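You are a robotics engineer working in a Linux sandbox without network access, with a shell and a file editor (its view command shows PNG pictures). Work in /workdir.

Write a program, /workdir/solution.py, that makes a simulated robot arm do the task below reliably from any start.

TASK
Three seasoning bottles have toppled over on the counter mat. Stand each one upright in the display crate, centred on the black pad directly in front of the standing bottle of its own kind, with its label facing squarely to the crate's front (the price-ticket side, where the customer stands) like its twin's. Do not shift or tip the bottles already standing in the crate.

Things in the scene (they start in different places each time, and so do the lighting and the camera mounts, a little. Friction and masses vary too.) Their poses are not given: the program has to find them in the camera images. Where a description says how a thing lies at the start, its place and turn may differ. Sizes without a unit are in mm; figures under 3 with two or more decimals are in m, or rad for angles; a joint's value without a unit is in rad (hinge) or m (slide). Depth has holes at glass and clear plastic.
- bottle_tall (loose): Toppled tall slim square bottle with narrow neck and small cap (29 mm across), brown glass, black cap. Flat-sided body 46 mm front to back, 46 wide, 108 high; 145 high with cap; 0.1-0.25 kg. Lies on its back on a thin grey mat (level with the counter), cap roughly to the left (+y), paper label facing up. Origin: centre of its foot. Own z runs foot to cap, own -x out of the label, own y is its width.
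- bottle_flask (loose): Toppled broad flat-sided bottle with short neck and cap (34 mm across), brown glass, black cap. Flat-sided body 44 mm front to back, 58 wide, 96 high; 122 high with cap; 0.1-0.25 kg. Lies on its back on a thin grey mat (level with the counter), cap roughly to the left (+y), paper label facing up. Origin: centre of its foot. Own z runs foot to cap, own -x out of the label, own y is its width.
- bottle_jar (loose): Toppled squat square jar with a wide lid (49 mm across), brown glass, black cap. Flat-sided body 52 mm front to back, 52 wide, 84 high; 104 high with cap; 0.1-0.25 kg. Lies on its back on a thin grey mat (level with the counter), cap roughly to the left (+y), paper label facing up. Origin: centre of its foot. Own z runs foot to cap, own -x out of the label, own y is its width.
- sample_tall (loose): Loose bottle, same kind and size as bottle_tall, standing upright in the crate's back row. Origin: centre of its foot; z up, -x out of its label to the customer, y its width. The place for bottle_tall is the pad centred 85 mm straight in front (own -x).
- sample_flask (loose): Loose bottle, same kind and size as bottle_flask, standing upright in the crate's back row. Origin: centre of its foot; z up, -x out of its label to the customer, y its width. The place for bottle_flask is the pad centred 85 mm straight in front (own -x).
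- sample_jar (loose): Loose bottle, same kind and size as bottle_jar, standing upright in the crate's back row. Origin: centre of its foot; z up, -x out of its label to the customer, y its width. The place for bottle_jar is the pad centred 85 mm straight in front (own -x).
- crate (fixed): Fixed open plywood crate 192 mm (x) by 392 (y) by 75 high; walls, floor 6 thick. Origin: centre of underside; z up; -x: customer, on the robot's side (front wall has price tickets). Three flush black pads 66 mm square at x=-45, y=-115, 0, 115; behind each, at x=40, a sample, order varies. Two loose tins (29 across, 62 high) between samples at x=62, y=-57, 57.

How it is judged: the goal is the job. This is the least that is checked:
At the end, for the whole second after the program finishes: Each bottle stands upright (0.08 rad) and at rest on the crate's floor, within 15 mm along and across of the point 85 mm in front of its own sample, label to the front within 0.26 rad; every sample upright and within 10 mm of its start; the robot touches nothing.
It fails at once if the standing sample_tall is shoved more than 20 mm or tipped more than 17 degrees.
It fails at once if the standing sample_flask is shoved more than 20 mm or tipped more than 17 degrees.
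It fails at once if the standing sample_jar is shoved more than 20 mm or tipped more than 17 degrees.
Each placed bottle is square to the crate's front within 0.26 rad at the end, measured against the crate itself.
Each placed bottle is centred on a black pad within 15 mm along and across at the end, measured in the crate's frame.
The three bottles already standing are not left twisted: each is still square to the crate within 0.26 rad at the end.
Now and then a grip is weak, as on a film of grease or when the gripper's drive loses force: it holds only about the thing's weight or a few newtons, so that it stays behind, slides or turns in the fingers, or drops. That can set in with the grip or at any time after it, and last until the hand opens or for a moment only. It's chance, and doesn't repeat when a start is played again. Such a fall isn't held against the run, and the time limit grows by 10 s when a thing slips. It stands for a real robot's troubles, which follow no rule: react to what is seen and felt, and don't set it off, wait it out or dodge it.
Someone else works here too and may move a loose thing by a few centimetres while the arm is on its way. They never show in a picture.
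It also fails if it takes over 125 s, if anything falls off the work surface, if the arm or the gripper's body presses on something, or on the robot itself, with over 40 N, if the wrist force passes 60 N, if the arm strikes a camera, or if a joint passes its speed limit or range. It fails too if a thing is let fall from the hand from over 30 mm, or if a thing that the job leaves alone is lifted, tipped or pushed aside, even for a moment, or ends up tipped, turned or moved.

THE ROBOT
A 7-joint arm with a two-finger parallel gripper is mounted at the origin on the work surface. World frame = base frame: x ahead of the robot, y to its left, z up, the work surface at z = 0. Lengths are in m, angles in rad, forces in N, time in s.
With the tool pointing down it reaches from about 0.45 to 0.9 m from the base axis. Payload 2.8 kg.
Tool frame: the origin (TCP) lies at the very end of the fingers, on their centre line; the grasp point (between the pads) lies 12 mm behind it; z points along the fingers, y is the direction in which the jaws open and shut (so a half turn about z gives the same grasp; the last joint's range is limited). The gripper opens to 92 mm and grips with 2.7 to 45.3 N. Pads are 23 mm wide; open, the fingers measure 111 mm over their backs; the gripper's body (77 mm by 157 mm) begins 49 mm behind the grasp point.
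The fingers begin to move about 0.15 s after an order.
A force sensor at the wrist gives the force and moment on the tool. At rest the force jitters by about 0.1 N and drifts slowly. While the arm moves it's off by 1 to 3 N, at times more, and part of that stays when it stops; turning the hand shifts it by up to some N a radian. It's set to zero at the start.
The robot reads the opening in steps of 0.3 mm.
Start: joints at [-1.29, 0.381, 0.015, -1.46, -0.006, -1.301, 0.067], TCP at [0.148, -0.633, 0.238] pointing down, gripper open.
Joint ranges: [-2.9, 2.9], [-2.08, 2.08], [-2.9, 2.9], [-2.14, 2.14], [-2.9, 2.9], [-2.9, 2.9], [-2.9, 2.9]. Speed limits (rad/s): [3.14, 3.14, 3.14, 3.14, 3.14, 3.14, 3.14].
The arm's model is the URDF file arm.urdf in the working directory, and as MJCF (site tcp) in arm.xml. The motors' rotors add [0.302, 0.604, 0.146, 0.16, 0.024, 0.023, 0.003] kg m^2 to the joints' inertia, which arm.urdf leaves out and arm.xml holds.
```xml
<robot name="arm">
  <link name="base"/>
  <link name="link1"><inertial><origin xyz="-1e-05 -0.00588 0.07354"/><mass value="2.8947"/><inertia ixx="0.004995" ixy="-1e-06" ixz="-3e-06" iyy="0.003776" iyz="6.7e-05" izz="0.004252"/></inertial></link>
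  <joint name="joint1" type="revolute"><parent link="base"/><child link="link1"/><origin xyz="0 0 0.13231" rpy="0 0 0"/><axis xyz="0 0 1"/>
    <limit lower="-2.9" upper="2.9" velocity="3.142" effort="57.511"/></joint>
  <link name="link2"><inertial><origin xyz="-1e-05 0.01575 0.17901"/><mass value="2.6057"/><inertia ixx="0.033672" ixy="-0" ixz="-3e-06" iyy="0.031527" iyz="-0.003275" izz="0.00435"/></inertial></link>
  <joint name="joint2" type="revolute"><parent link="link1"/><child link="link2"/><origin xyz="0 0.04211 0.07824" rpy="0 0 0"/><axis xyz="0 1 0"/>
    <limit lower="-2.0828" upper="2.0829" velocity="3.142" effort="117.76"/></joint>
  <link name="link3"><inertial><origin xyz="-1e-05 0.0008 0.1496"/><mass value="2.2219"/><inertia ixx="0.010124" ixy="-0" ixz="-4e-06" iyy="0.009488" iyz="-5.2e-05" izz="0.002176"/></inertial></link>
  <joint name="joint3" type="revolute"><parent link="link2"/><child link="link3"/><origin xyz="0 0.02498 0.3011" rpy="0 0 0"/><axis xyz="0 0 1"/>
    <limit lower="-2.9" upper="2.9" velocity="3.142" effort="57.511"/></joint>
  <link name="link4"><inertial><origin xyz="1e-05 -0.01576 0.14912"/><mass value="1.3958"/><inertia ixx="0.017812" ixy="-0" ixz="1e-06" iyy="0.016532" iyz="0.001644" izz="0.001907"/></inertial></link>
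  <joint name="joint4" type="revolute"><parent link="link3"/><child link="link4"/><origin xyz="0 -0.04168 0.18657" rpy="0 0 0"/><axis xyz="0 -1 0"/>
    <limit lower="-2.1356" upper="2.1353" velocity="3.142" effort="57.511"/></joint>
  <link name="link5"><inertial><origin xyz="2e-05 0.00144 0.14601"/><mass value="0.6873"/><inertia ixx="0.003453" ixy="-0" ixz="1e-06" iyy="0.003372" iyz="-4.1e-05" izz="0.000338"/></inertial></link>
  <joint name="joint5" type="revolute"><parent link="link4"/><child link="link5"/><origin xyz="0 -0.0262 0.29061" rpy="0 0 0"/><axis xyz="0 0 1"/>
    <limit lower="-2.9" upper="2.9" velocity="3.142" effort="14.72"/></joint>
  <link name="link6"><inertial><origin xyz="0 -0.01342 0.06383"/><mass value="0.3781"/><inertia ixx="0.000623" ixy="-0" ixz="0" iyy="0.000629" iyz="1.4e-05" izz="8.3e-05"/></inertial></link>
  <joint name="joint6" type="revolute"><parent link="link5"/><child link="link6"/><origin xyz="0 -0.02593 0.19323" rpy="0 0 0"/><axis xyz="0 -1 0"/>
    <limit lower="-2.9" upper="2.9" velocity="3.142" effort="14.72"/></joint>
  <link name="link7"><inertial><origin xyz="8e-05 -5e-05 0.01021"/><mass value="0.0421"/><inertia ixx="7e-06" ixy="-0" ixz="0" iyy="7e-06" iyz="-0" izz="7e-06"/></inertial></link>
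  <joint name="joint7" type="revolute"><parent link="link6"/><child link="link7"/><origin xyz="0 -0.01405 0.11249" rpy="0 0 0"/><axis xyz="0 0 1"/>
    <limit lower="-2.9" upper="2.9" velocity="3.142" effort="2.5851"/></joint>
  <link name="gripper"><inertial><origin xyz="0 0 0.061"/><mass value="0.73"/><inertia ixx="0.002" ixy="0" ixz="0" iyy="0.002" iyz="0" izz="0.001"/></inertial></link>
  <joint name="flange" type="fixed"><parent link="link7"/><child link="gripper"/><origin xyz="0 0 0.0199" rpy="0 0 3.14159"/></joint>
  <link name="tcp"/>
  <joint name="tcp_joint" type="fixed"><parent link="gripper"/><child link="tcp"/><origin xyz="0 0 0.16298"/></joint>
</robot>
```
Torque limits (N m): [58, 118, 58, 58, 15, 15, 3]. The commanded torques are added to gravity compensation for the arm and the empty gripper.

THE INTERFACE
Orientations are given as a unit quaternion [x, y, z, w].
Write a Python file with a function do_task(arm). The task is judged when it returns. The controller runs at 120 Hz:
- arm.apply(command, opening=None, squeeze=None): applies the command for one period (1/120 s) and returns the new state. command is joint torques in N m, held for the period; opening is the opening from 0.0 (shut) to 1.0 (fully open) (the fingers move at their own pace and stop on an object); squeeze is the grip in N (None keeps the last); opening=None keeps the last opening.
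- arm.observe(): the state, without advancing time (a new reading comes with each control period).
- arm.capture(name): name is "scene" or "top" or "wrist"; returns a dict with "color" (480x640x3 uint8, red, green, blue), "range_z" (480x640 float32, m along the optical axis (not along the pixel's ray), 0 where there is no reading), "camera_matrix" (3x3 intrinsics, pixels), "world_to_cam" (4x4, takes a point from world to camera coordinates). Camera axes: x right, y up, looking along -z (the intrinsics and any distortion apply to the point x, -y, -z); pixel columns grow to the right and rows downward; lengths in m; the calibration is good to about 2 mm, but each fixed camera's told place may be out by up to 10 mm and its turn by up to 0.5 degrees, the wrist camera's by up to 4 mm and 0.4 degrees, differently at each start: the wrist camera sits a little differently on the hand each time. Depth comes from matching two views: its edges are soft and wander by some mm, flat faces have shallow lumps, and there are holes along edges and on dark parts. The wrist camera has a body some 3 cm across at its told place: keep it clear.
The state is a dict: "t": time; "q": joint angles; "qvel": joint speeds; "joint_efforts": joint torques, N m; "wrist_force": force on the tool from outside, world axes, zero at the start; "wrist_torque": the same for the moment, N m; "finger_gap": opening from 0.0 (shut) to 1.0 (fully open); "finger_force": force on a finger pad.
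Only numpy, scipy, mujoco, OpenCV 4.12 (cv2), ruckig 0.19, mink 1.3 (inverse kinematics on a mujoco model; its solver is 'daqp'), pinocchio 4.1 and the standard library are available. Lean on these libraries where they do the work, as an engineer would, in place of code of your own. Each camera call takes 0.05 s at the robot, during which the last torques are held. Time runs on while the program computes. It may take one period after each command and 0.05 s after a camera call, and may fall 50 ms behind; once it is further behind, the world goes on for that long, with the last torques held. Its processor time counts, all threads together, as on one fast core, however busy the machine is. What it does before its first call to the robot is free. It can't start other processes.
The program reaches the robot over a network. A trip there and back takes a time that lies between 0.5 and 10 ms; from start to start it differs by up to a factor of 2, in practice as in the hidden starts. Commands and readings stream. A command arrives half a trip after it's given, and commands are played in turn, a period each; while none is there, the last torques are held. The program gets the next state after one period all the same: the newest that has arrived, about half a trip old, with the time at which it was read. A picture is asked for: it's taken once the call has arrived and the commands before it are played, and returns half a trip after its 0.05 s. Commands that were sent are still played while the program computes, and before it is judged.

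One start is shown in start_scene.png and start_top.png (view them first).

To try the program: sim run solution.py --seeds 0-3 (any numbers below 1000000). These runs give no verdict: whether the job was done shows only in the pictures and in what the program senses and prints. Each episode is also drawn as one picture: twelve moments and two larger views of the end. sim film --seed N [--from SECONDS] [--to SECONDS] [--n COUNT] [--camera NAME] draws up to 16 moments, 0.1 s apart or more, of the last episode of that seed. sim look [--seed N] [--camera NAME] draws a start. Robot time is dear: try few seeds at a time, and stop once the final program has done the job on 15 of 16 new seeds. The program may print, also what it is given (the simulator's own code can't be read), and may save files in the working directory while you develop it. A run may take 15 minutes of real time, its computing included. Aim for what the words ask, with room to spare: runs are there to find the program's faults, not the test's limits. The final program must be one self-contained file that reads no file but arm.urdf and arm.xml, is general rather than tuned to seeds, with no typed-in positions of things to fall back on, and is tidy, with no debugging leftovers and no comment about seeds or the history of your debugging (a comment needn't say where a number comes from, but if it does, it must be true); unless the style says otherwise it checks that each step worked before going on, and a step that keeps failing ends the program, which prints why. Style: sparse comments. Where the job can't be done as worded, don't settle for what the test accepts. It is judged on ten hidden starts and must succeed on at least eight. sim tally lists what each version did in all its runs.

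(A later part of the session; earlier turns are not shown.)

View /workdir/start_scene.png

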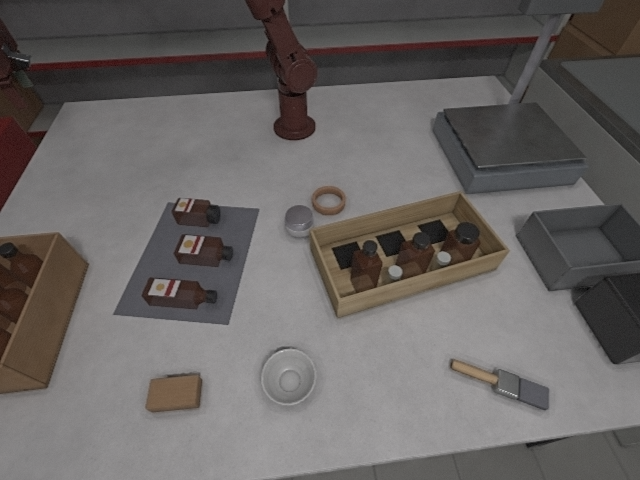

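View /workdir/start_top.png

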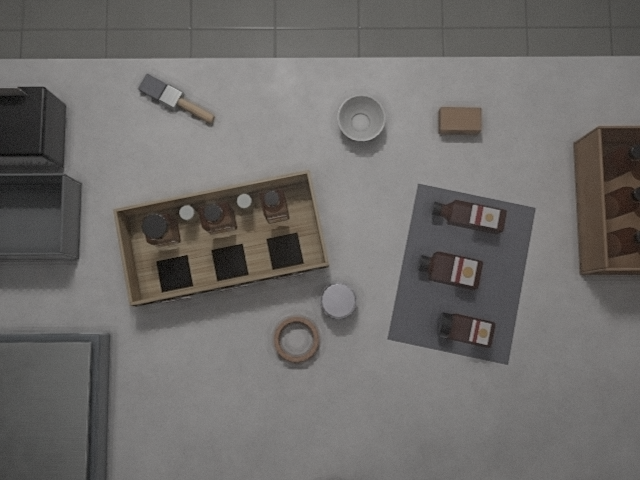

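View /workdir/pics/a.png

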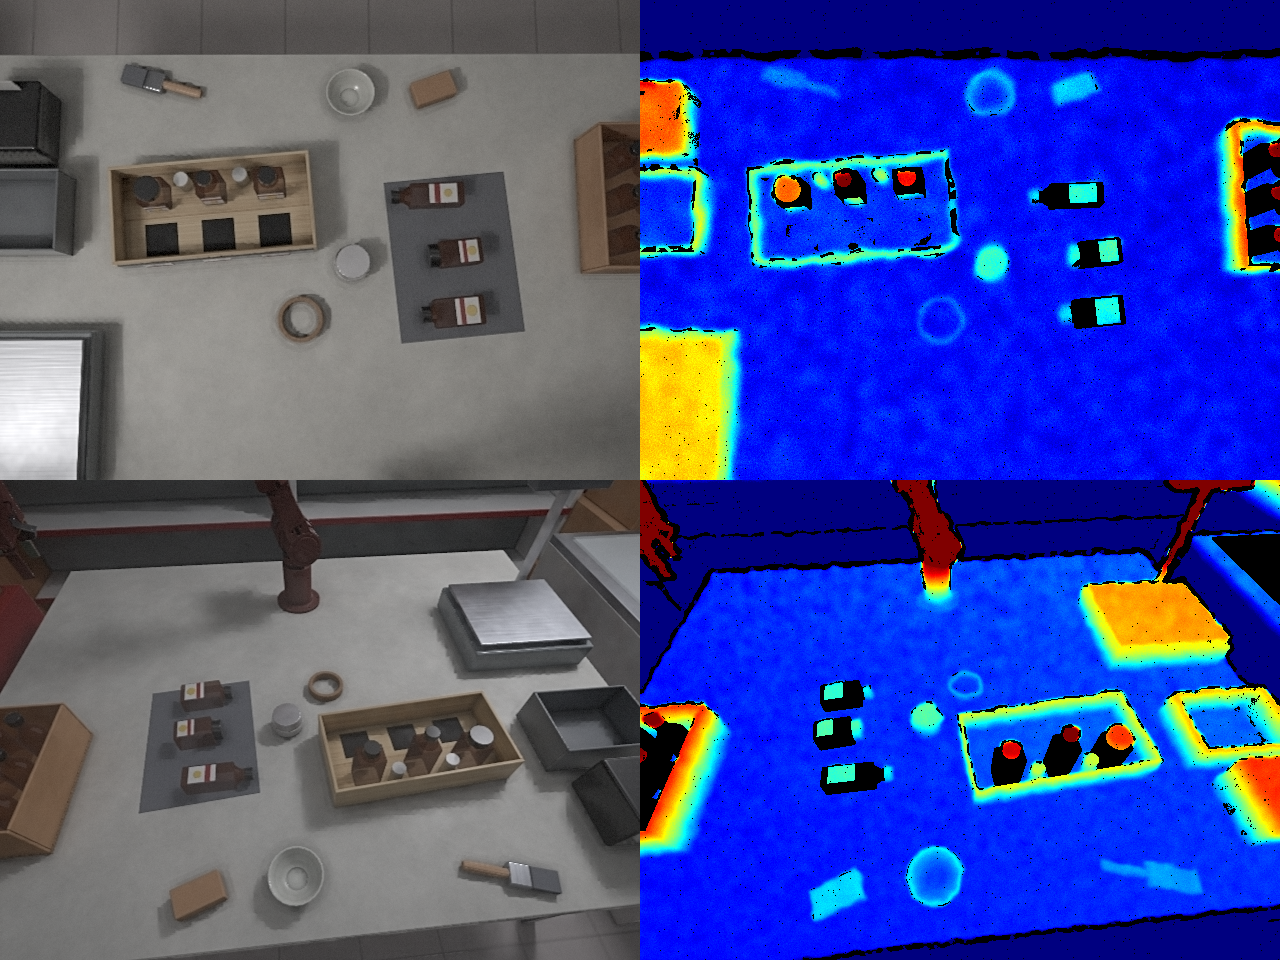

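```bash
cd /workdir; cat > dev/reach.py <<'E'
import numpy as np,mujoco,mink,time
np.set_printoptions(precision=2,suppress=True)
m=mujoco.MjModel.from_xml_path('arm.xml');c=mink.Configuration(m)
ft=mink.FrameTask('tcp','site',1,.3,lm_damping=1e-3);lim=[mink.ConfigurationLimit(m,min_distance_from_limits=.05)]
rng=np.random.default_rng(0)
def ik(p,z,x,n=8):
    T=np.eye(4);T[:3,:3]=np.c_[x,np.cross(z,x),z];T[:3,3]=p;ft.set_target(mink.SE3.from_matrix(T))
    for k in range(n):
        q=np.array([np.arctan2(p[1],p[0]),.2,0,-1.9,0,-1,0])+(rng.normal(size=7)*[.5,.2,.7,0,1,.3,1] if k else 0);c.update(np.clip(q,-2,2))
        for i in range(60):
            c.integrate_inplace(mink.solve_ik(c,[ft],1,'daqp',damping=1e-3,limits=lim),1)
            if np.linalg.norm(ft.compute_error(c))<1e-3:return k,i,c.q.copy()
t=time.time()
for p in([.52,.08,.08],[.5,.3,.08],[.58,.2,.08]):
  for th in(45,60,70,80,90):
    a=np.radians(th);print('place',p,th,ik(p,np.array([np.cos(a),0,-np.sin(a)]),np.array([np.sin(a),0,np.cos(a)])))
for p in([.38,-.28,.02],[.42,-.25,.02],[.5,-.25,.02],[.62,-.25,.02]):
  for th in(0,15,30,45):
    a=np.radians(th);print('pick',p,th,ik(p,np.array([0,-np.sin(a),-np.cos(a)]),np.array([0,np.cos(a),-np.sin(a)])))
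t=time.time()
for i in range(200):c.integrate_inplace(mink.solve_ik(c,[ft],1,'daqp',damping=1e-3,limits=lim),1)
print((time.time()-t)/200)
E
python3 dev/reach.py
```

```text
place [0.52, 0.08, 0.08] 45 None
place [0.52, 0.08, 0.08] 60 None
place [0.52, 0.08, 0.08] 70 (0, 6, array([ 0.87,  0.31, -0.64, -2.09,  0.2 , -0.47,  0.12]))
place [0.52, 0.08, 0.08] 80 (0, 2, array([ 0.29,  0.23, -0.04, -2.06, -0.05, -0.69,  0.29]))
place [0.52, 0.08, 0.08] 90 (0, 1, array([ 0.22,  0.3 ,  0.01, -1.94, -0.01, -0.9 ,  0.24]))
place [0.5, 0.3, 0.08] 45 (0, 4, array([ 1.76,  0.84, -1.09, -2.08,  0.61, -0.12,  0.45]))
place [0.5, 0.3, 0.08] 60 (0, 2, array([ 1.41,  0.48, -0.72, -2.05, -0.18, -0.35,  0.97]))
place [0.5, 0.3, 0.08] 70 (0, 2, array([ 0.94,  0.33, -0.24, -2.01, -0.28, -0.57,  0.93]))
place [0.5, 0.3, 0.08] 80 (0, 2, array([ 0.71,  0.34, -0.05, -1.91, -0.13, -0.75,  0.75]))
place [0.5, 0.3, 0.08] 90 (0, 2, array([ 0.61,  0.4 , -0.01, -1.8 ,  0.  , -0.94,  0.61]))
place [0.58, 0.2, 0.08] 45 (0, 10, array([ 1.33,  0.62, -0.88, -2.09,  0.61,  0.02,  0.1 ]))
place [0.58, 0.2, 0.08] 60 (0, 3, array([ 0.97,  0.41, -0.52, -2.03, -0.2 , -0.29,  0.71]))
place [0.58, 0.2, 0.08] 70 (0, 2, array([ 0.55,  0.33, -0.09, -1.98, -0.25, -0.54,  0.66]))
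place [0.58, 0.2, 0.08] 80 (0, 2, array([ 0.45,  0.38, -0.02, -1.85, -0.1 , -0.75,  0.5 ]))
place [0.58, 0.2, 0.08] 90 (0, 2, array([ 0.38,  0.45,  0.03, -1.72, -0.01, -0.97,  0.41]))
pick [0.38, -0.28, 0.02] 0 (0, 5, array([-0.46,  0.32, -0.1 , -2.09,  0.05, -0.73, -2.16]))
pick [0.38, -0.28, 0.02] 15 (0, 9, array([ 0.31,  0.55, -0.82, -2.09,  0.29, -0.57, -2.22]))
pick [0.38, -0.28, 0.02] 30 (0, 30, array([ 0.69,  1.19, -1.32, -2.09,  1.13, -0.69, -2.74]))
pick [0.38, -0.28, 0.02] 45 None
pick [0.42, -0.25, 0.02] 0 (0, 3, array([-0.56,  0.32,  0.13, -2.09, -0.06, -0.74, -1.97]))
pick [0.42, -0.25, 0.02] 15 (0, 7, array([ 0.17,  0.44, -0.54, -2.09, -0.05, -0.59, -1.85]))
pick [0.42, -0.25, 0.02] 30 (0, 12, array([ 0.66,  0.81, -0.99, -2.09,  0.28, -0.48, -1.95]))
pick [0.42, -0.25, 0.02] 45 (0, 16, array([ 0.88,  1.22, -1.17, -2.09,  0.63, -0.46, -2.05]))
pick [0.5, -0.25, 0.02] 0 (0, 2, array([-0.58,  0.41,  0.23, -1.94, -0.13, -0.8 , -1.85]))
pick [0.5, -0.25, 0.02] 15 (0, 3, array([-0.42,  0.39,  0.18, -2.04, -0.5 , -0.72, -1.45]))
pick [0.5, -0.25, 0.02] 30 (0, 3, array([-0.11,  0.44, -0.04, -2.08, -0.82, -0.71, -1.06]))
pick [0.5, -0.25, 0.02] 45 (0, 5, array([ 0.22,  0.58, -0.31, -2.09, -1.01, -0.75, -0.76]))
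pick [0.62, -0.25, 0.02] 0 (0, 3, array([-0.46,  0.59,  0.19, -1.64, -0.13, -0.92, -1.79]))
pick [0.62, -0.25, 0.02] 15 (0, 3, array([-0.34,  0.57,  0.16, -1.74, -0.47, -0.84, -1.46]))
pick [0.62, -0.25, 0.02] 30 (0, 3, array([-0.24,  0.59,  0.16, -1.81, -0.83, -0.88, -1.09]))
pick [0.62, -0.25, 0.02] 45 (0, 3, array([-0.19,  0.65,  0.19, -1.86, -1.15, -1.04, -0.78]))
5.500197410583496e-05
```

```bash
cd /workdir; cat > dev/probe2.py <<'E'
import numpy as np, pickle, mujoco, mink
from scipy.interpolate import CubicSpline
DT=1/120
m=mujoco.MjModel.from_xml_path('arm.xml');m.opt.gravity[:]=0;d=mujoco.MjData(m);c=mink.Configuration(m)
ft=mink.FrameTask('tcp','site',1,.3,lm_damping=1e-3);lim=[mink.ConfigurationLimit(m,min_distance_from_limits=.06)]
def ik(p,yaw,q,tilt=0):
    from scipy.spatial.transform import Rotation as R
    T=np.eye(4);T[:3,:3]=R.from_euler('ZY',[yaw,np.pi+tilt]).as_matrix()@np.diag([-1,-1,1]);T[:3,3]=p;ft.set_target(mink.SE3.from_matrix(T));c.update(q)
    for i in range(200):
        v=mink.solve_ik(c,[ft],1,'daqp',damping=1e-3,limits=lim);c.integrate_inplace(v*min(1,.1/(abs(v).max()+1e-9)),1)
    print(np.linalg.norm(ft.compute_error(c)).round(4),c.q.round(2));return c.q.copy()
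def do_task(arm):
    q0=np.array([-1.29,0.381,0.015,-1.46,-0.006,-1.301,0.067]);W=[]
    q=q0
    for p,y in(([.5,-.28,.24],-np.pi/2),([.5,-.28,.12],-np.pi/2),([.5,-.28,.24],0),([.5,.18,.27],0),([.6,.12,.27],np.pi/2),([.6,.28,.27],-np.pi/2)):
        q=ik(p,y,q);W.append(q)
    s=arm.observe();I=np.zeros(7);log=[];caps=[];M=np.zeros((7,7));b=np.zeros(7)
    KP=np.array([400,500,250,300,40,35,4.]);KD=np.array([30,40,16,18,2.2,1.8,.14])
    def step(qd,vd,ad,**k):
        nonlocal s,I
        d.qpos[:]=qd;d.qvel[:]=vd;d.qacc[:]=ad;mujoco.mj_inverse(m,d);ff=d.qfrc_inverse.copy()
        e=qd-vd*DT-s['q'];I=I+KP*e*DT*4
        tau=ff+KP*e+KD*(vd-ad*DT-s['qvel'])+I
        log.append(np.r_[s['t'],qd,vd,s['q'],s['qvel'],tau,ff,s['wrist_force'],s['wrist_torque'],s['finger_gap'],s['finger_force']])
        s=arm.apply(tau,**k)
    caps.append({n:arm.capture(n) for n in('top','scene')})
    q=s['q'].copy();z=np.zeros(7)
    for j,w in enumerate(W):
        T=max(1.,abs(w-q).max()*1.875/1.8);n=int(T/DT)
        for i in range(1,n+1):
            u=i/n;step(q+(w-q)*(10*u**3-15*u**4+6*u**5),(w-q)*(30*u**2-60*u**3+30*u**4)/T,(w-q)*(60*u-180*u**2+120*u**3)/T**2)
        q=w
        for i in range(60):step(q,z,z)
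        caps.append({'wrist':arm.capture('wrist'),'q':s['q'].copy()})
        for i in range(5):step(q,z,z)
    for i in range(150):step(q,z,z,opening=0.,squeeze=40)
    caps.append({'wrist':arm.capture('wrist'),'q':s['q'].copy(),'scene':arm.capture('scene'),'top':arm.capture('top')})
    for i in range(150):step(q,z,z,opening=1.)
    import time
    pickle.dump((np.array(log),caps),open('data/p2_%d.pkl'%int(caps[0]['top']['color'].sum()%1000),'wb'))
E
sim run dev/probe2.py --seeds 1-2; ls data; python3 -c "import matplotlib"
```

```text
seed 1: ran (17.55 s)
  peaks (forces smoothed over 0.04 s; joint_speed as a share of its limit): {'wrist_N': 2.96, 'joint_speed': 0.62}
  printed:
    0.0 [-0.56  0.21  0.15 -1.68 -0.03 -1.26  1.16]
    0.0 [-0.55  0.32  0.14 -1.81 -0.05 -1.01  1.17]
    0.0 [-0.73  0.19  0.34 -1.71 -0.07 -1.26 -0.38]
    0.0 [-0.17  0.05  0.64 -1.8  -0.03 -1.3   0.48]
    0.0 [-0.31  0.23  0.71 -1.62 -0.15 -1.34 -1.16]
    0.0 [ 0.11  0.34  0.52 -1.46 -0.17 -1.38  2.21]
seed 2: ran (17.55 s)
  peaks (forces smoothed over 0.04 s; joint_speed as a share of its limit): {'wrist_N': 2.77, 'joint_speed': 0.62}
  printed:
    0.0 [-0.56  0.21  0.15 -1.68 -0.03 -1.26  1.16]
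    0.0 [-0.55  0.32  0.14 -1.81 -0.05 -1.01  1.17]
    0.0 [-0.73  0.19  0.34 -1.71 -0.07 -1.26 -0.38]
    0.0 [-0.17  0.05  0.64 -1.8  -0.03 -1.3   0.48]
    0.0 [-0.31  0.23  0.71 -1.62 -0.15 -1.34 -1.16]
    0.0 [ 0.11  0.34  0.52 -1.46 -0.17 -1.38  2.21]
seed 1 drawn, picture: /workdir/pics/film_3_1.png
seed 2 drawn, picture: /workdir/pics/film_3_2.png
2 run
p2_142.pkl
p2_993.pkl
probe.pkl
Traceback (most recent call last):
  File "<string>", line 1, in <module>
    import matplotlib
ModuleNotFoundError: No module named 'matplotlib'
```

```bash
cd /workdir; cat > dev/b.py <<'E'
import pickle,numpy as np,cv2,sys
np.set_printoptions(precision=3,suppress=True,linewidth=200)
def hm(c):
    K=c['camera_matrix'];z=c['range_z'];v,u=np.mgrid[:480,:640]
    P=np.stack([(u-K[0,2])/K[0,0]*z,-(v-K[1,2])/K[1,1]*z,-z],-1);W=np.linalg.inv(c['world_to_cam']);P=P@W[:3,:3].T+W[:3,3]
    h=cv2.applyColorMap(np.clip((P[...,2]+.02)/.17*255,0,255).astype('u1'),cv2.COLORMAP_JET);h[z==0]=0
    return np.hstack([c['color'][...,::-1],h])
if __name__=='__main__':
  L,caps=pickle.load(open('data/p2_142.pkl','rb'))
  cv2.imwrite('pics/a.png',np.vstack([hm(caps[i]['wrist']) for i in(1,2,3)]))
  cv2.imwrite('pics/b.png',np.vstack([hm(caps[i]['wrist']) for i in(4,5,7)]))
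  for r in L[:560:12]:print('%.2f'%r[0],(r[1:8]-r[8:15]/120-r[15:22])*1000,r[22:29].round(2),(r[29:36]-r[36:43]).round(2))
  for r in L[-300::10]:print('%.2f'%r[0],r[43:])
E
python3 dev/b.py
```

View /workdir/pics/a.png

View /workdir/pics/b.png

View /workdir/pics/film_3_1.png

```text
0.00 [-0.006  0.001 -0.001  0.002  0.    -0.    -0.008] [-0. -0.  0.  0.  0.  0.  0.] [-0.01  0.01 -0.02 -0.   -0.   -0.   -0.  ]
0.20 [ 1.225 -1.133  2.849 -1.204 -0.083  0.263  6.37 ] [ 0.11  0.    0.02  0.   -0.    0.    0.  ] [ 0.88 -1.85  0.8  -1.08 -0.01  0.02  0.05]
0.30 [ 4.885 -5.036  6.067 -5.799  3.283  1.418 25.906] [ 0.36 -0.06  0.07 -0.1   0.    0.    0.41] [ 3.73 -4.64  2.17 -2.69  0.13  0.11  0.16]
0.40 [ 5.357 -6.477  4.344 -4.279  1.094  4.774 35.532] [ 0.73 -0.17  0.15 -0.24 -0.    0.    0.83] [ 3.53 -5.17  1.84 -2.07  0.05  0.31  0.26]
0.50 [ 3.092 -4.919  1.294 -2.454 -6.524  5.57  40.75 ] [ 1.01 -0.26  0.2  -0.3  -0.01  0.07  1.21] [ 2.93 -4.74  1.41 -2.22 -0.31  0.32  0.35]
0.60 [ 1.238 -2.302 -2.189 -1.891 -9.084  3.803 41.527] [ 1.15 -0.3   0.17 -0.34 -0.07  0.08  1.5 ] [ 3.3  -4.02  1.44 -2.36 -0.43  0.33  0.41]
0.70 [-2.374 -0.458 -1.893 -1.45  -8.512  2.013 30.967] [ 1.16 -0.3   0.2  -0.35 -0.04  0.08  1.57] [ 2.02 -3.79  0.86 -2.4  -0.61  0.3   0.42]
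0.80 [-0.025  0.527  0.703 -0.615 -4.882  1.703 17.204] [ 1.04 -0.26  0.16 -0.32 -0.09  0.06  1.46] [ 2.93 -3.65  1.81 -2.25 -0.45  0.34  0.4 ]
0.90 [ 1.132  0.647  2.368 -0.114 -0.735  0.959 -0.209] [ 0.82 -0.19  0.14 -0.24 -0.05  0.06  1.2 ] [ 2.69 -3.67  1.95 -2.18 -0.39  0.31  0.33]
1.00 [  0.008   0.575   1.264   0.11   -0.341  -0.343 -19.054] [ 0.53 -0.12  0.11 -0.15 -0.01  0.04  0.8 ] [ 1.76 -3.52  1.54 -2.09 -0.43  0.27  0.22]
1.10 [ -1.61    0.645  -0.376   0.311  -1.062  -0.886 -33.659] [ 0.22 -0.05  0.05 -0.06 -0.    0.01  0.36] [ 1.04 -3.34  1.2  -1.99 -0.47  0.25  0.12]
1.20 [ -2.189   0.661  -1.13    0.416  -0.707  -0.794 -39.085] [ 0.02 -0.    0.01 -0.01 -0.01  0.    0.02] [ 0.85 -3.21  1.07 -1.92 -0.45  0.25  0.04]
1.30 [ -1.944   0.603  -1.203   0.374   0.429  -0.764 -38.854] [-0.   -0.   -0.   -0.   -0.01 -0.    0.  ] [ 0.72 -3.1   1.02 -1.91 -0.39  0.24 -0.02]
1.40 [ -1.924   0.61   -1.212   0.377   0.644  -0.752 -38.126] [-0.   -0.    0.    0.    0.   -0.   -0.05] [ 0.43 -2.96  0.87 -1.87 -0.4   0.23 -0.07]
1.50 [ -1.923   0.595  -1.195   0.415   0.645  -0.754 -27.563] [ 0.   0.  -0.   0.   0.   0.  -0.1] [ 0.09 -2.88  0.77 -1.81 -0.39  0.21 -0.07]
1.60 [ -1.919   0.604  -1.199   0.415   0.641  -0.751 -16.252] [ 0.   -0.   -0.    0.   -0.   -0.   -0.08] [-0.21 -2.73  0.65 -1.77 -0.38  0.2  -0.07]
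1.70 [-1.924  0.603 -1.197  0.417  0.649 -0.763 -8.878] [ 0.   -0.   -0.    0.    0.    0.   -0.05] [-0.52 -2.6   0.53 -1.71 -0.37  0.19 -0.06]
1.85 [-1.944  0.594 -1.201  0.39   0.638 -0.737 -3.745] [-0.   -0.    0.   -0.   -0.   -0.   -0.01] [-0.83 -2.43  0.4  -1.7  -0.36  0.19 -0.05]
1.95 [-1.794  2.328 -1.334 -0.173  0.36   1.198 -2.54 ] [ 0.    0.   -0.   -0.05  0.    0.06 -0.01] [-0.97  0.13  0.2  -1.87 -0.37  0.3  -0.05]
2.05 [-1.304  8.092 -1.835 -0.384 -0.779  3.964 -1.229] [ 0.    0.04 -0.   -0.11 -0.    0.2   0.  ] [-0.86  4.7  -0.15 -2.22 -0.44  0.42 -0.05]
2.15 [-0.196  9.994 -2.803 -1.362 -0.713  6.171  0.564] [ 0.    0.17  0.   -0.19 -0.04  0.36  0.  ] [-0.38  4.95 -0.71 -2.45 -0.4   0.52 -0.04]
2.25 [ 1.399  6.504 -4.158 -0.826 -0.399  0.829  2.999] [-0.    0.23 -0.   -0.25 -0.03  0.39 -0.  ] [ 0.47  3.74 -1.43 -2.24 -0.43  0.48 -0.03]
2.35 [ 3.08   2.696 -3.937 -0.177 -0.949  1.138  5.661] [ 0.01  0.22 -0.04 -0.26 -0.04  0.39 -0.  ] [ 1.32  3.32 -1.26 -2.12 -0.45  0.53 -0.01]
2.45 [ 4.423  1.088 -2.071  0.357 -0.346  2.24   8.299] [ 0.04  0.18 -0.03 -0.22 -0.03  0.38  0.  ] [ 1.43  3.58 -1.2  -2.06 -0.43  0.52  0.01]
2.55 [ 3.265  0.613  1.179  0.123  0.931  0.348 10.352] [ 0.04  0.13 -0.   -0.16 -0.03  0.29 -0.  ] [ 1.59  3.79 -0.71 -2.08 -0.36  0.44  0.03]
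2.65 [ 1.254  0.568 -0.822  0.177  1.173 -0.374 11.694] [ 0.02  0.07 -0.   -0.09 -0.01  0.18 -0.  ] [ 1.44  3.82 -1.14 -1.98 -0.36  0.37  0.05]
2.75 [-3.381  0.172 -1.602  0.366  0.399 -2.983 10.785] [ 0.01  0.02  0.   -0.02  0.    0.06  0.04] [-0.43  3.69 -1.43 -1.81 -0.38  0.25  0.06]
2.85 [-2.157 -0.056 -0.597  0.389  0.597 -5.34   6.223] [-0.    0.   -0.01  0.   -0.    0.    0.04] [-0.13  3.57 -1.13 -1.86 -0.35  0.15  0.06]
2.95 [-0.413 -0.212 -0.097  0.408  0.593 -5.364  2.856] [ 0.   -0.   -0.   -0.   -0.    0.    0.02] [ 0.35  3.53 -1.14 -1.79 -0.35  0.08  0.05]
3.05 [ 0.294 -0.203  0.361  0.393  0.595 -5.189  1.258] [ 0.    0.    0.    0.   -0.    0.    0.01] [ 0.66  3.47 -1.04 -1.76 -0.34  0.01  0.05]
3.15 [ 0.261 -0.183  0.371  0.392  0.597 -5.115  0.577] [-0.  0.  0. -0. -0.  0.  0.] [ 0.7   3.44 -1.01 -1.71 -0.33 -0.06  0.05]
3.25 [ 0.264 -0.196  0.36   0.388  0.573 -5.103  0.252] [ 0. -0.  0. -0. -0. -0.  0.] [ 0.74  3.41 -0.97 -1.66 -0.32 -0.13  0.05]
3.40 [ 0.273 -0.203  0.341  0.398  0.579 -5.098  0.076] [-0.  0. -0.  0.  0.  0.  0.] [ 0.79  3.36 -0.93 -1.62 -0.31 -0.2   0.05]
3.50 [ 0.031 -0.359  0.616  0.532  0.573 -5.414 -1.876] [ 0. -0.  0. -0.  0. -0. -0.] [ 0.47  3.04 -0.69 -1.43 -0.3  -0.31  0.03]
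3.60 [ -1.927  -1.764   2.87    1.673   0.384  -5.702 -18.847] [-0.   -0.   -0.    0.    0.   -0.06 -0.04] [-1.2   1.39  0.51 -0.69 -0.31 -0.35 -0.08]
3.70 [ -5.14   -5.44    6.484   4.775  -0.041  -3.021 -34.3  ] [-0.09  0.    0.07 -0.    0.   -0.1  -0.47] [-1.58 -2.22  1.46  1.01 -0.33 -0.33 -0.17]
3.80 [ -3.772 -10.417   4.893   9.18   -0.902  -1.476 -36.763] [-0.14 -0.05  0.14  0.04  0.   -0.16 -0.78] [-1.48 -5.6   1.24  2.85 -0.38 -0.31 -0.24]
3.90 [ -0.599 -10.011   3.465   7.779  -1.975   0.674 -37.244] [-0.15 -0.14  0.18  0.12 -0.   -0.16 -1.06] [-1.22 -4.97  1.4   2.49 -0.45 -0.31 -0.31]
4.00 [  1.011  -5.308   3.826   3.417  -1.65   -4.326 -35.915] [-0.15 -0.17  0.21  0.15 -0.05 -0.21 -1.3 ] [-1.25 -3.63  1.79  1.66 -0.38 -0.5  -0.36]
4.10 [ -0.083  -1.244   3.046   0.839   0.606  -2.826 -31.996] [-0.19 -0.17  0.26  0.13 -0.02 -0.27 -1.48] [-1.25 -2.95  1.64  1.76 -0.36 -0.44 -0.4 ]
4.20 [ -1.206   0.072  -0.697   0.657  -0.546  -1.292 -25.506] [-0.2  -0.15  0.24  0.12 -0.01 -0.27 -1.56] [-1.68 -3.39  1.32  1.96 -0.43 -0.44 -0.42]
4.30 [ -2.915  -0.105  -2.782   0.913  -0.92   -0.411 -15.912] [-0.24 -0.15  0.21  0.12 -0.01 -0.27 -1.54] [-1.65 -3.49  1.04  2.15 -0.45 -0.41 -0.42]
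4.40 [-1.025 -0.236 -1.196  0.602 -1.67  -0.369 -5.043] [-0.21 -0.13  0.18  0.11 -0.03 -0.25 -1.41] [-1.46 -3.65  1.36  2.05 -0.45 -0.42 -0.39]
4.50 [ 1.838 -0.075  2.775  0.386  0.151  0.492  3.567] [-0.16 -0.12  0.21  0.09 -0.03 -0.22 -1.25] [-0.9  -3.26  1.55  2.16 -0.38 -0.37 -0.34]
4.60 [ 3.062 -0.088  2.682  0.06   2.826  1.99  14.116] [-0.1  -0.09  0.16  0.07 -0.01 -0.16 -1.  ] [-0.74 -3.61  1.92  2.   -0.29 -0.33 -0.28]
4.70 [-0.15   0.118 -0.488  0.041  1.845  1.018 23.519] [-0.07 -0.06  0.12  0.05 -0.   -0.11 -0.7 ] [-1.51 -3.42  1.17  1.97 -0.31 -0.33 -0.2 ]
4.80 [-2.215  0.45  -4.37  -0.004  1.234  1.137 30.   ] [-0.07 -0.04  0.04  0.03 -0.   -0.07 -0.4 ] [-1.51 -3.14  0.62  1.97 -0.31 -0.29 -0.13]
13.60 [-0.542 -0.278  0.095 -0.007 -0.004 -0.011  1.     0.   ]
13.68 [-0.331 -0.369 -0.151  0.003 -0.006 -0.013  1.     0.   ]
13.77 [-0.405 -0.174 -0.048  0.009 -0.003 -0.01   0.989  0.   ]
13.85 [-0.478 -0.096 -0.317  0.006  0.006 -0.01   0.826  0.   ]
13.93 [-0.59  -0.057 -0.063  0.005  0.002 -0.005  0.606  0.   ]
14.02 [-0.519 -0.249 -0.335  0.001  0.    -0.002  0.373  0.   ]
14.10 [-0.741 -0.013 -0.061  0.003 -0.002 -0.012  0.139  0.   ]
14.18 [-0.274 -0.287  0.098  0.005  0.006 -0.014  0.024  0.   ]
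14.27 [-0.484 -0.215 -0.169  0.004  0.001 -0.01   0.003  0.   ]
14.35 [-0.522 -0.172 -0.087  0.005  0.    -0.009  0.003  0.   ]
14.43 [-0.583 -0.047 -0.315  0.011 -0.002 -0.011  0.003  0.   ]
14.52 [-0.767 -0.009 -0.183  0.     0.001 -0.004  0.003  0.   ]
14.60 [-0.513 -0.087 -0.244  0.004  0.002 -0.011  0.003  0.   ]
14.68 [-0.63  -0.075 -0.174  0.003 -0.001 -0.011  0.003  0.   ]
14.77 [-0.471 -0.024 -0.147  0.003  0.003 -0.012  0.003  0.   ]
14.85 [-0.697 -0.076 -0.06   0.014  0.001 -0.01   0.003  0.   ]
15.08 [-0.585 -0.238 -0.125  0.008 -0.007 -0.008  0.003  0.   ]
15.17 [-0.719 -0.095 -0.162  0.006 -0.001 -0.006  0.014  0.   ]
15.25 [-0.583 -0.011 -0.314  0.002  0.    -0.01   0.178  0.   ]
15.33 [-0.633 -0.128 -0.273  0.006  0.    -0.004  0.401  0.   ]
15.42 [-0.509 -0.194 -0.193  0.005 -0.003 -0.013  0.63   0.   ]
15.50 [-0.558 -0.205 -0.297  0.004 -0.006 -0.01   0.864  0.   ]
15.58 [-0.704 -0.399 -0.193  0.006 -0.003 -0.013  0.975  0.   ]
15.67 [-0.645 -0.184 -0.27   0.006 -0.007 -0.004  0.996  0.   ]
15.75 [-0.729 -0.072 -0.291  0.005  0.004 -0.01   1.     0.   ]
15.83 [-0.571 -0.103 -0.131  0.004  0.006 -0.009  1.     0.   ]
15.92 [-0.528  0.012 -0.131 -0.001  0.001 -0.01   1.     0.   ]
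16.00 [-0.631 -0.221 -0.283  0.009 -0.003 -0.014  1.     0.   ]
16.08 [-0.531 -0.176 -0.246  0.005  0.001 -0.004  1.     0.   ]
16.17 [-0.662  0.095 -0.116  0.005  0.005 -0.008  1.     0.   ]
```

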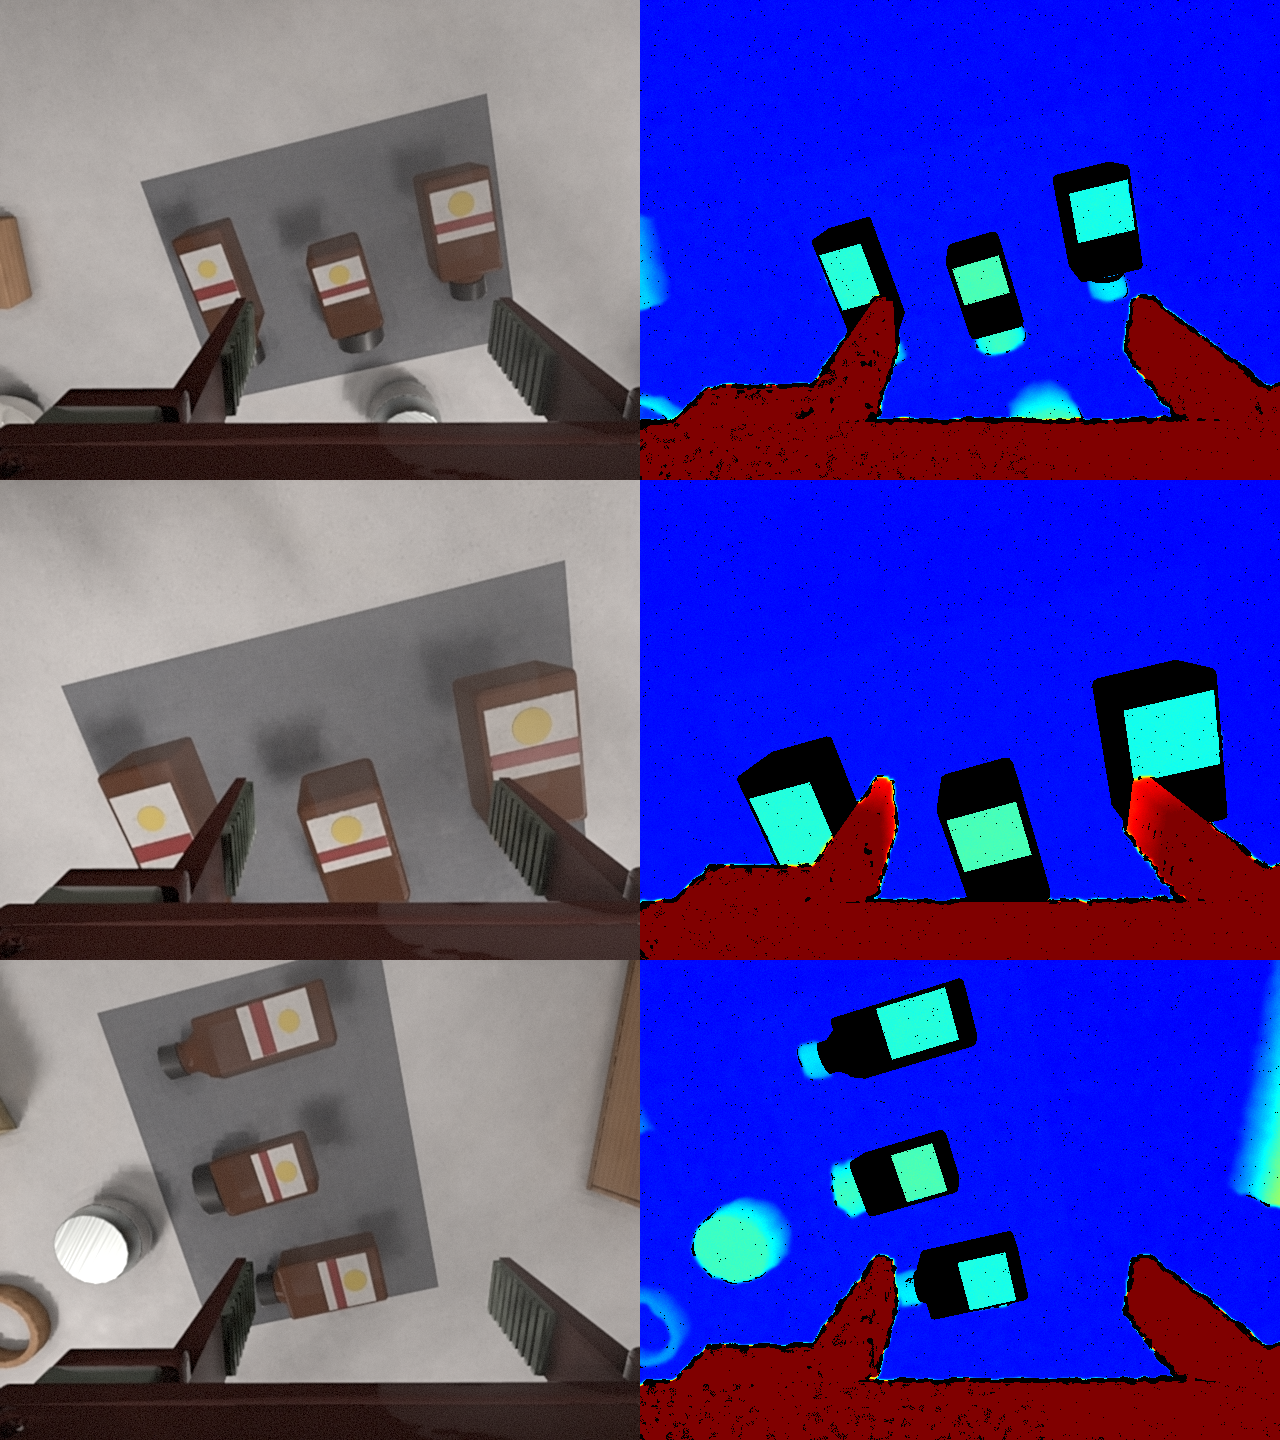

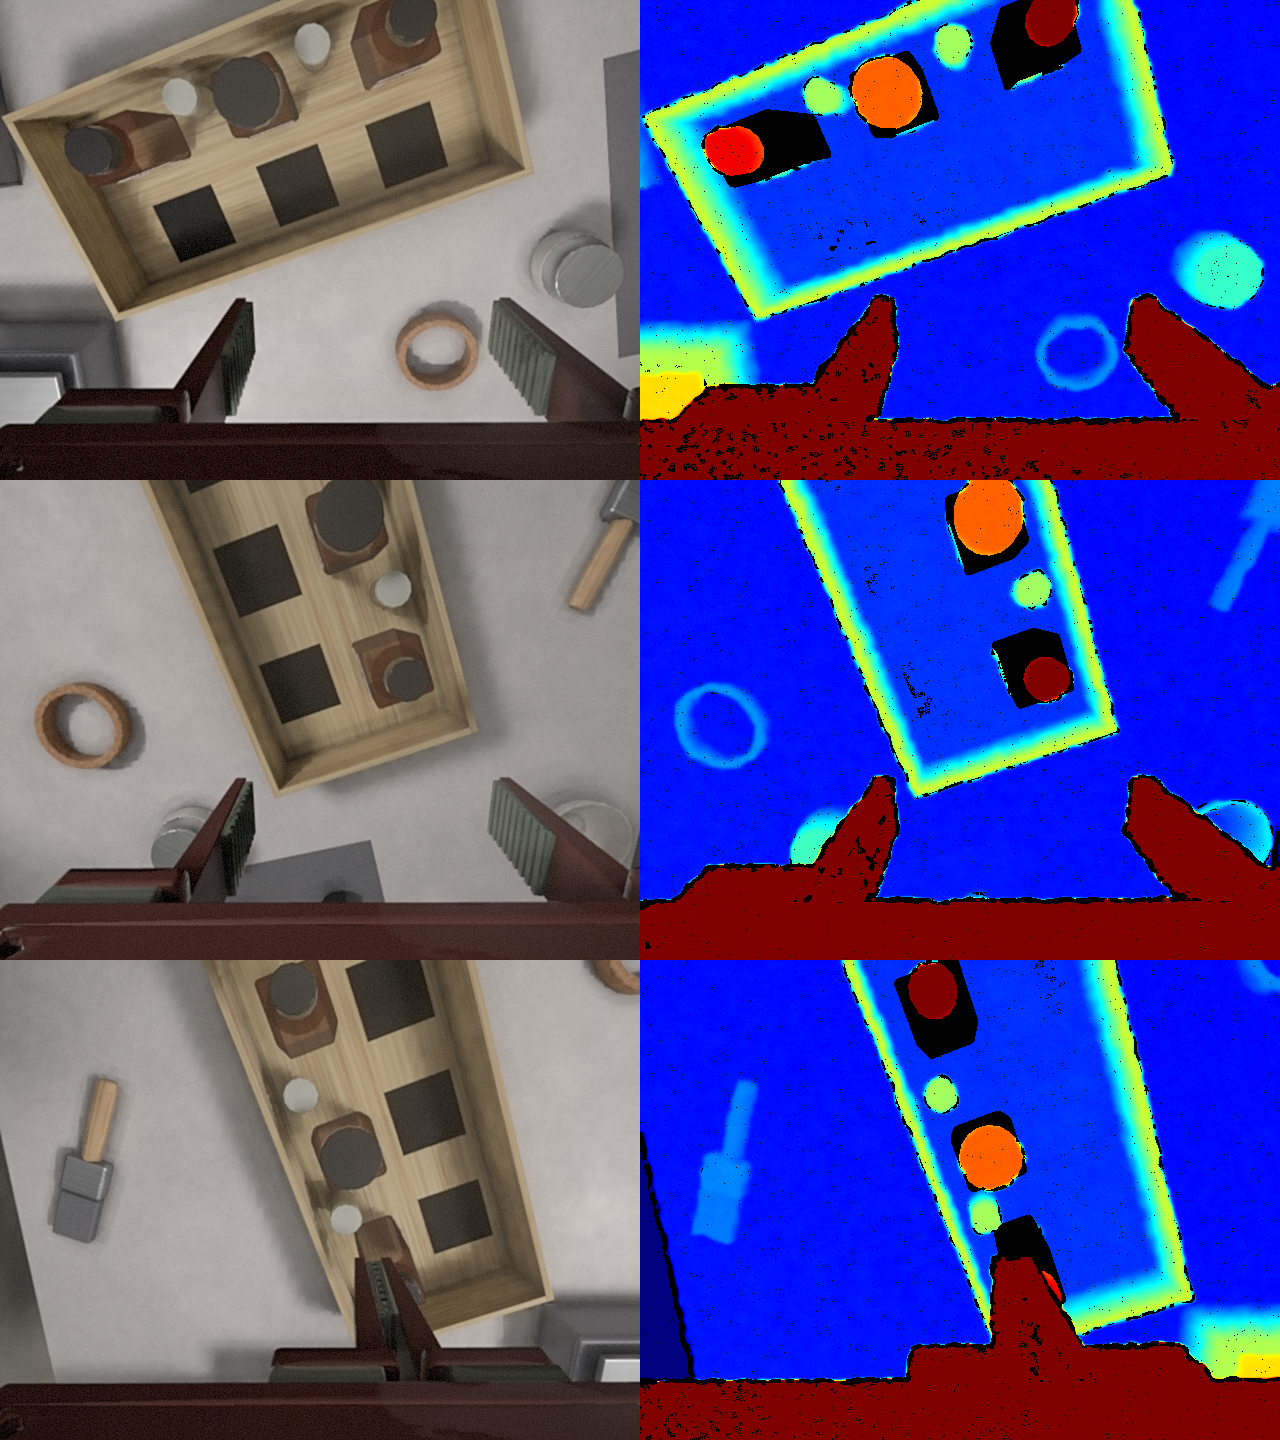

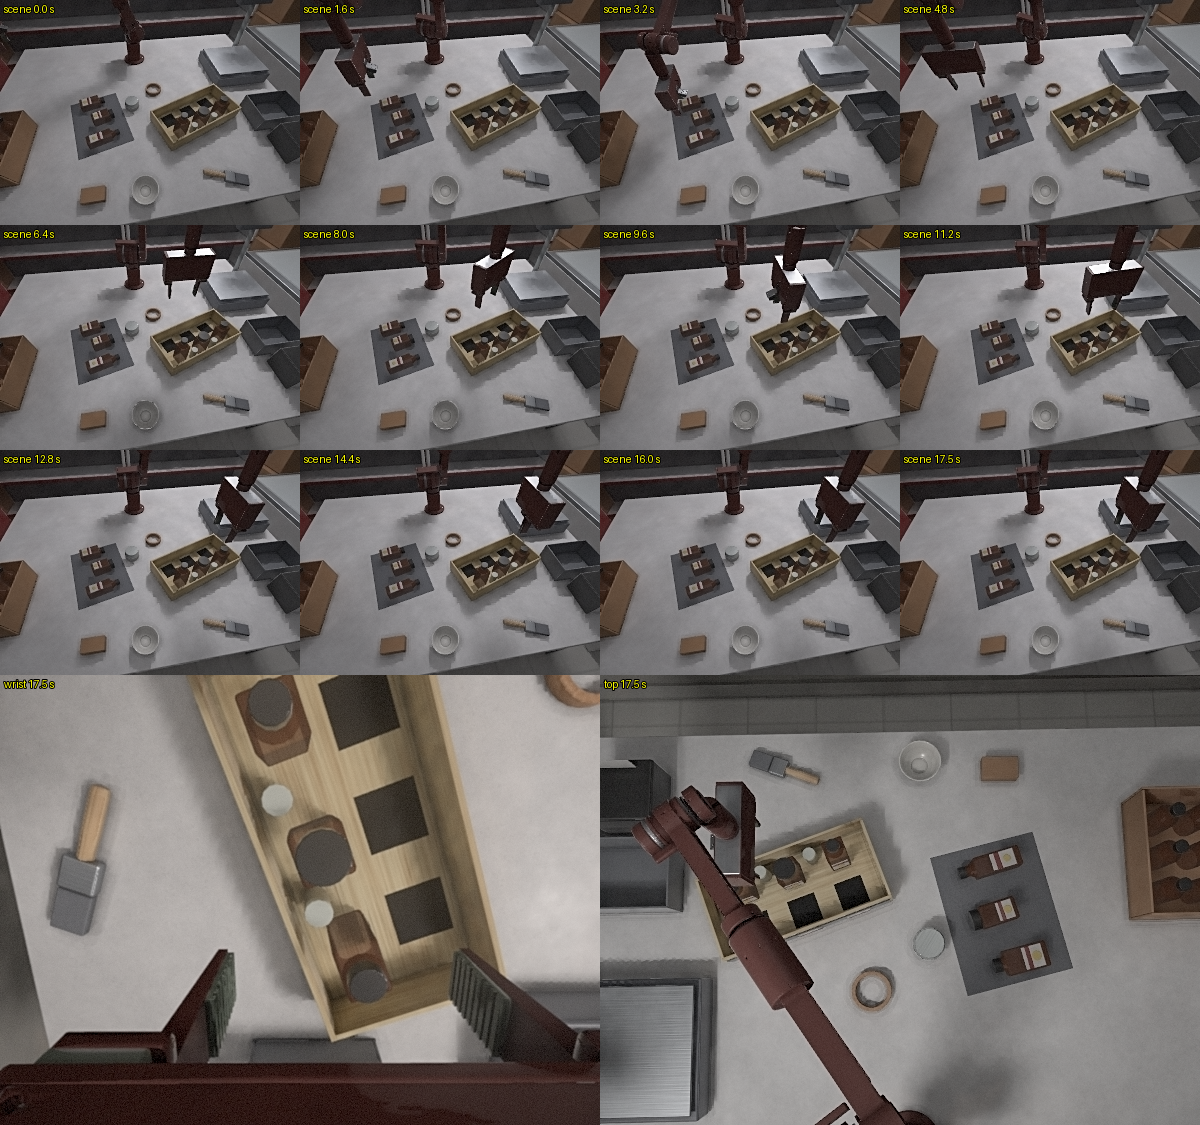

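```bash
cd /workdir; cat > dev/c.py <<'E'
import pickle,numpy as np,cv2,mujoco
np.set_printoptions(precision=4,suppress=True,linewidth=200)
m=mujoco.MjModel.from_xml_path('arm.xml');d=mujoco.MjData(m)
def ortho(c,z,x0,y0,w,h,res=.00033):
    v,u=np.mgrid[:h,:w];P=np.stack([x0-v*res,y0-u*res,z+0*u,1+0*u],-1)@c['world_to_cam'].T;K=c['camera_matrix']
    mx=(K[0,2]+K[0,0]*P[...,0]/-P[...,2]).astype('f4');my=(K[1,2]+K[1,1]*P[...,1]/P[...,2]).astype('f4')
    im=c['color'][...,::-1].copy();im2=im.copy();im2[c['range_z']==0]=(0,255,0)
    return np.hstack([cv2.remap(i,mx,my,cv2.INTER_LINEAR) for i in(cv2.convertScaleAbs(im,alpha=1.5),im2)])
for f in('142','993'):
  L,caps=pickle.load(open(f'data/p2_{f}.pkl','rb'))
  for c in caps[1:]:
    d.qpos[:]=c['q'];mujoco.mj_forward(m,d);T=np.eye(4);T[:3,:3]=d.site_xmat[0].reshape(3,3);T[:3,3]=d.site_xpos[0]
    X=np.linalg.inv(T)@np.linalg.inv(c['wrist']['world_to_cam']);print(X[:3,3],X[:3,2],X[0,0],c['wrist']['camera_matrix'][[0,0,1],[0,2,2]])
  for r in L[[60,80,100,480,500,520]]:print(r[22:29].round(2),(r[29:36]-r[36:43]).round(2))
  cv2.imwrite(f'pics/o{f}.png',ortho(caps[3]['wrist'],.024,.70,-.15,700,1050))
E
python3 dev/c.py
```

View /workdir/pics/o993.png

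```text
[ 0.0701 -0.0214 -0.1446] [ 0.2746  0.0001 -0.9615] 0.0003048082990638499 [400.6525 324.5995 243.7709]
[ 0.0701 -0.0214 -0.1446] [ 0.2747  0.0001 -0.9615] 0.0002577112590465414 [400.6525 324.5995 243.7709]
[ 0.0701 -0.0214 -0.1445] [ 0.2747  0.0001 -0.9615] 0.0002934464823214152 [400.6525 324.5995 243.7709]
[ 0.0701 -0.0214 -0.1446] [ 0.2747  0.0001 -0.9615] 0.00030496687446576905 [400.6525 324.5995 243.7709]
[ 0.0701 -0.0214 -0.1446] [ 0.2747  0.0001 -0.9615] 0.00028864668401202713 [400.6525 324.5995 243.7709]
[ 0.0701 -0.0214 -0.1445] [ 0.2747  0.0001 -0.9615] 0.00030178843219355605 [400.6525 324.5995 243.7709]
[ 0.0702 -0.0214 -0.1445] [ 0.2746  0.0001 -0.9615] 0.0002502247204992441 [400.6525 324.5995 243.7709]
[ 1.15 -0.3   0.17 -0.34 -0.07  0.08  1.5 ] [ 3.3  -4.02  1.44 -2.36 -0.43  0.33  0.41]
[ 1.09 -0.27  0.17 -0.34 -0.09  0.06  1.52] [ 2.71 -3.7   1.56 -2.29 -0.5   0.33  0.41]
[ 0.73 -0.17  0.14 -0.22 -0.04  0.05  1.08] [ 2.43 -3.63  1.82 -2.15 -0.4   0.29  0.29]
[-0.2  -0.15  0.24  0.12 -0.01 -0.27 -1.56] [-1.68 -3.39  1.32  1.96 -0.43 -0.44 -0.42]
[-0.22 -0.14  0.19  0.12 -0.01 -0.25 -1.47] [-1.83 -3.67  1.12  2.05 -0.51 -0.44 -0.39]
[-0.15 -0.1   0.13  0.1  -0.03 -0.2  -1.17] [ 0.14 -3.61  2.45  1.9  -0.36 -0.35 -0.32]
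[ 0.0701 -0.0214 -0.1446] [ 0.2747  0.0001 -0.9615] 0.0003071703748613663 [400.6525 324.5995 243.7709]
[ 0.0701 -0.0214 -0.1446] [ 0.2747  0.0001 -0.9615] 0.000284366846682598 [400.6525 324.5995 243.7709]
[ 0.0701 -0.0214 -0.1446] [ 0.2746  0.0001 -0.9615] 0.0003060457491334058 [400.6525 324.5995 243.7709]
[ 0.0701 -0.0214 -0.1446] [ 0.2747  0.0001 -0.9615] 0.000294513637821207 [400.6525 324.5995 243.7709]
[ 0.0701 -0.0214 -0.1446] [ 0.2747  0.0001 -0.9615] 0.0002975004336436483 [400.6525 324.5995 243.7709]
[ 0.0701 -0.0214 -0.1446] [ 0.2746  0.0001 -0.9615] 0.0003223551537385927 [400.6525 324.5995 243.7709]
[ 0.0701 -0.0214 -0.1446] [ 0.2747  0.0001 -0.9615] 0.00028064314383334293 [400.6525 324.5995 243.7709]
[ 1.15 -0.3   0.17 -0.35 -0.07  0.07  1.5 ] [ 3.26 -4.04  1.43 -2.36 -0.43  0.33  0.41]
[ 1.09 -0.27  0.17 -0.34 -0.09  0.06  1.52] [ 2.73 -3.69  1.54 -2.29 -0.5   0.33  0.41]
[ 0.73 -0.17  0.14 -0.22 -0.04  0.05  1.08] [ 2.4  -3.64  1.81 -2.16 -0.4   0.29  0.29]
[-0.2  -0.15  0.25  0.12 -0.   -0.27 -1.56] [-1.64 -3.38  1.36  1.98 -0.42 -0.43 -0.42]
[-0.21 -0.14  0.2   0.12 -0.   -0.24 -1.46] [-1.93 -3.73  0.68  2.04 -0.48 -0.42 -0.39]
[-0.16 -0.11  0.18  0.09 -0.03 -0.2  -1.17] [-1.24 -3.39  1.8   2.06 -0.4  -0.39 -0.32]
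```

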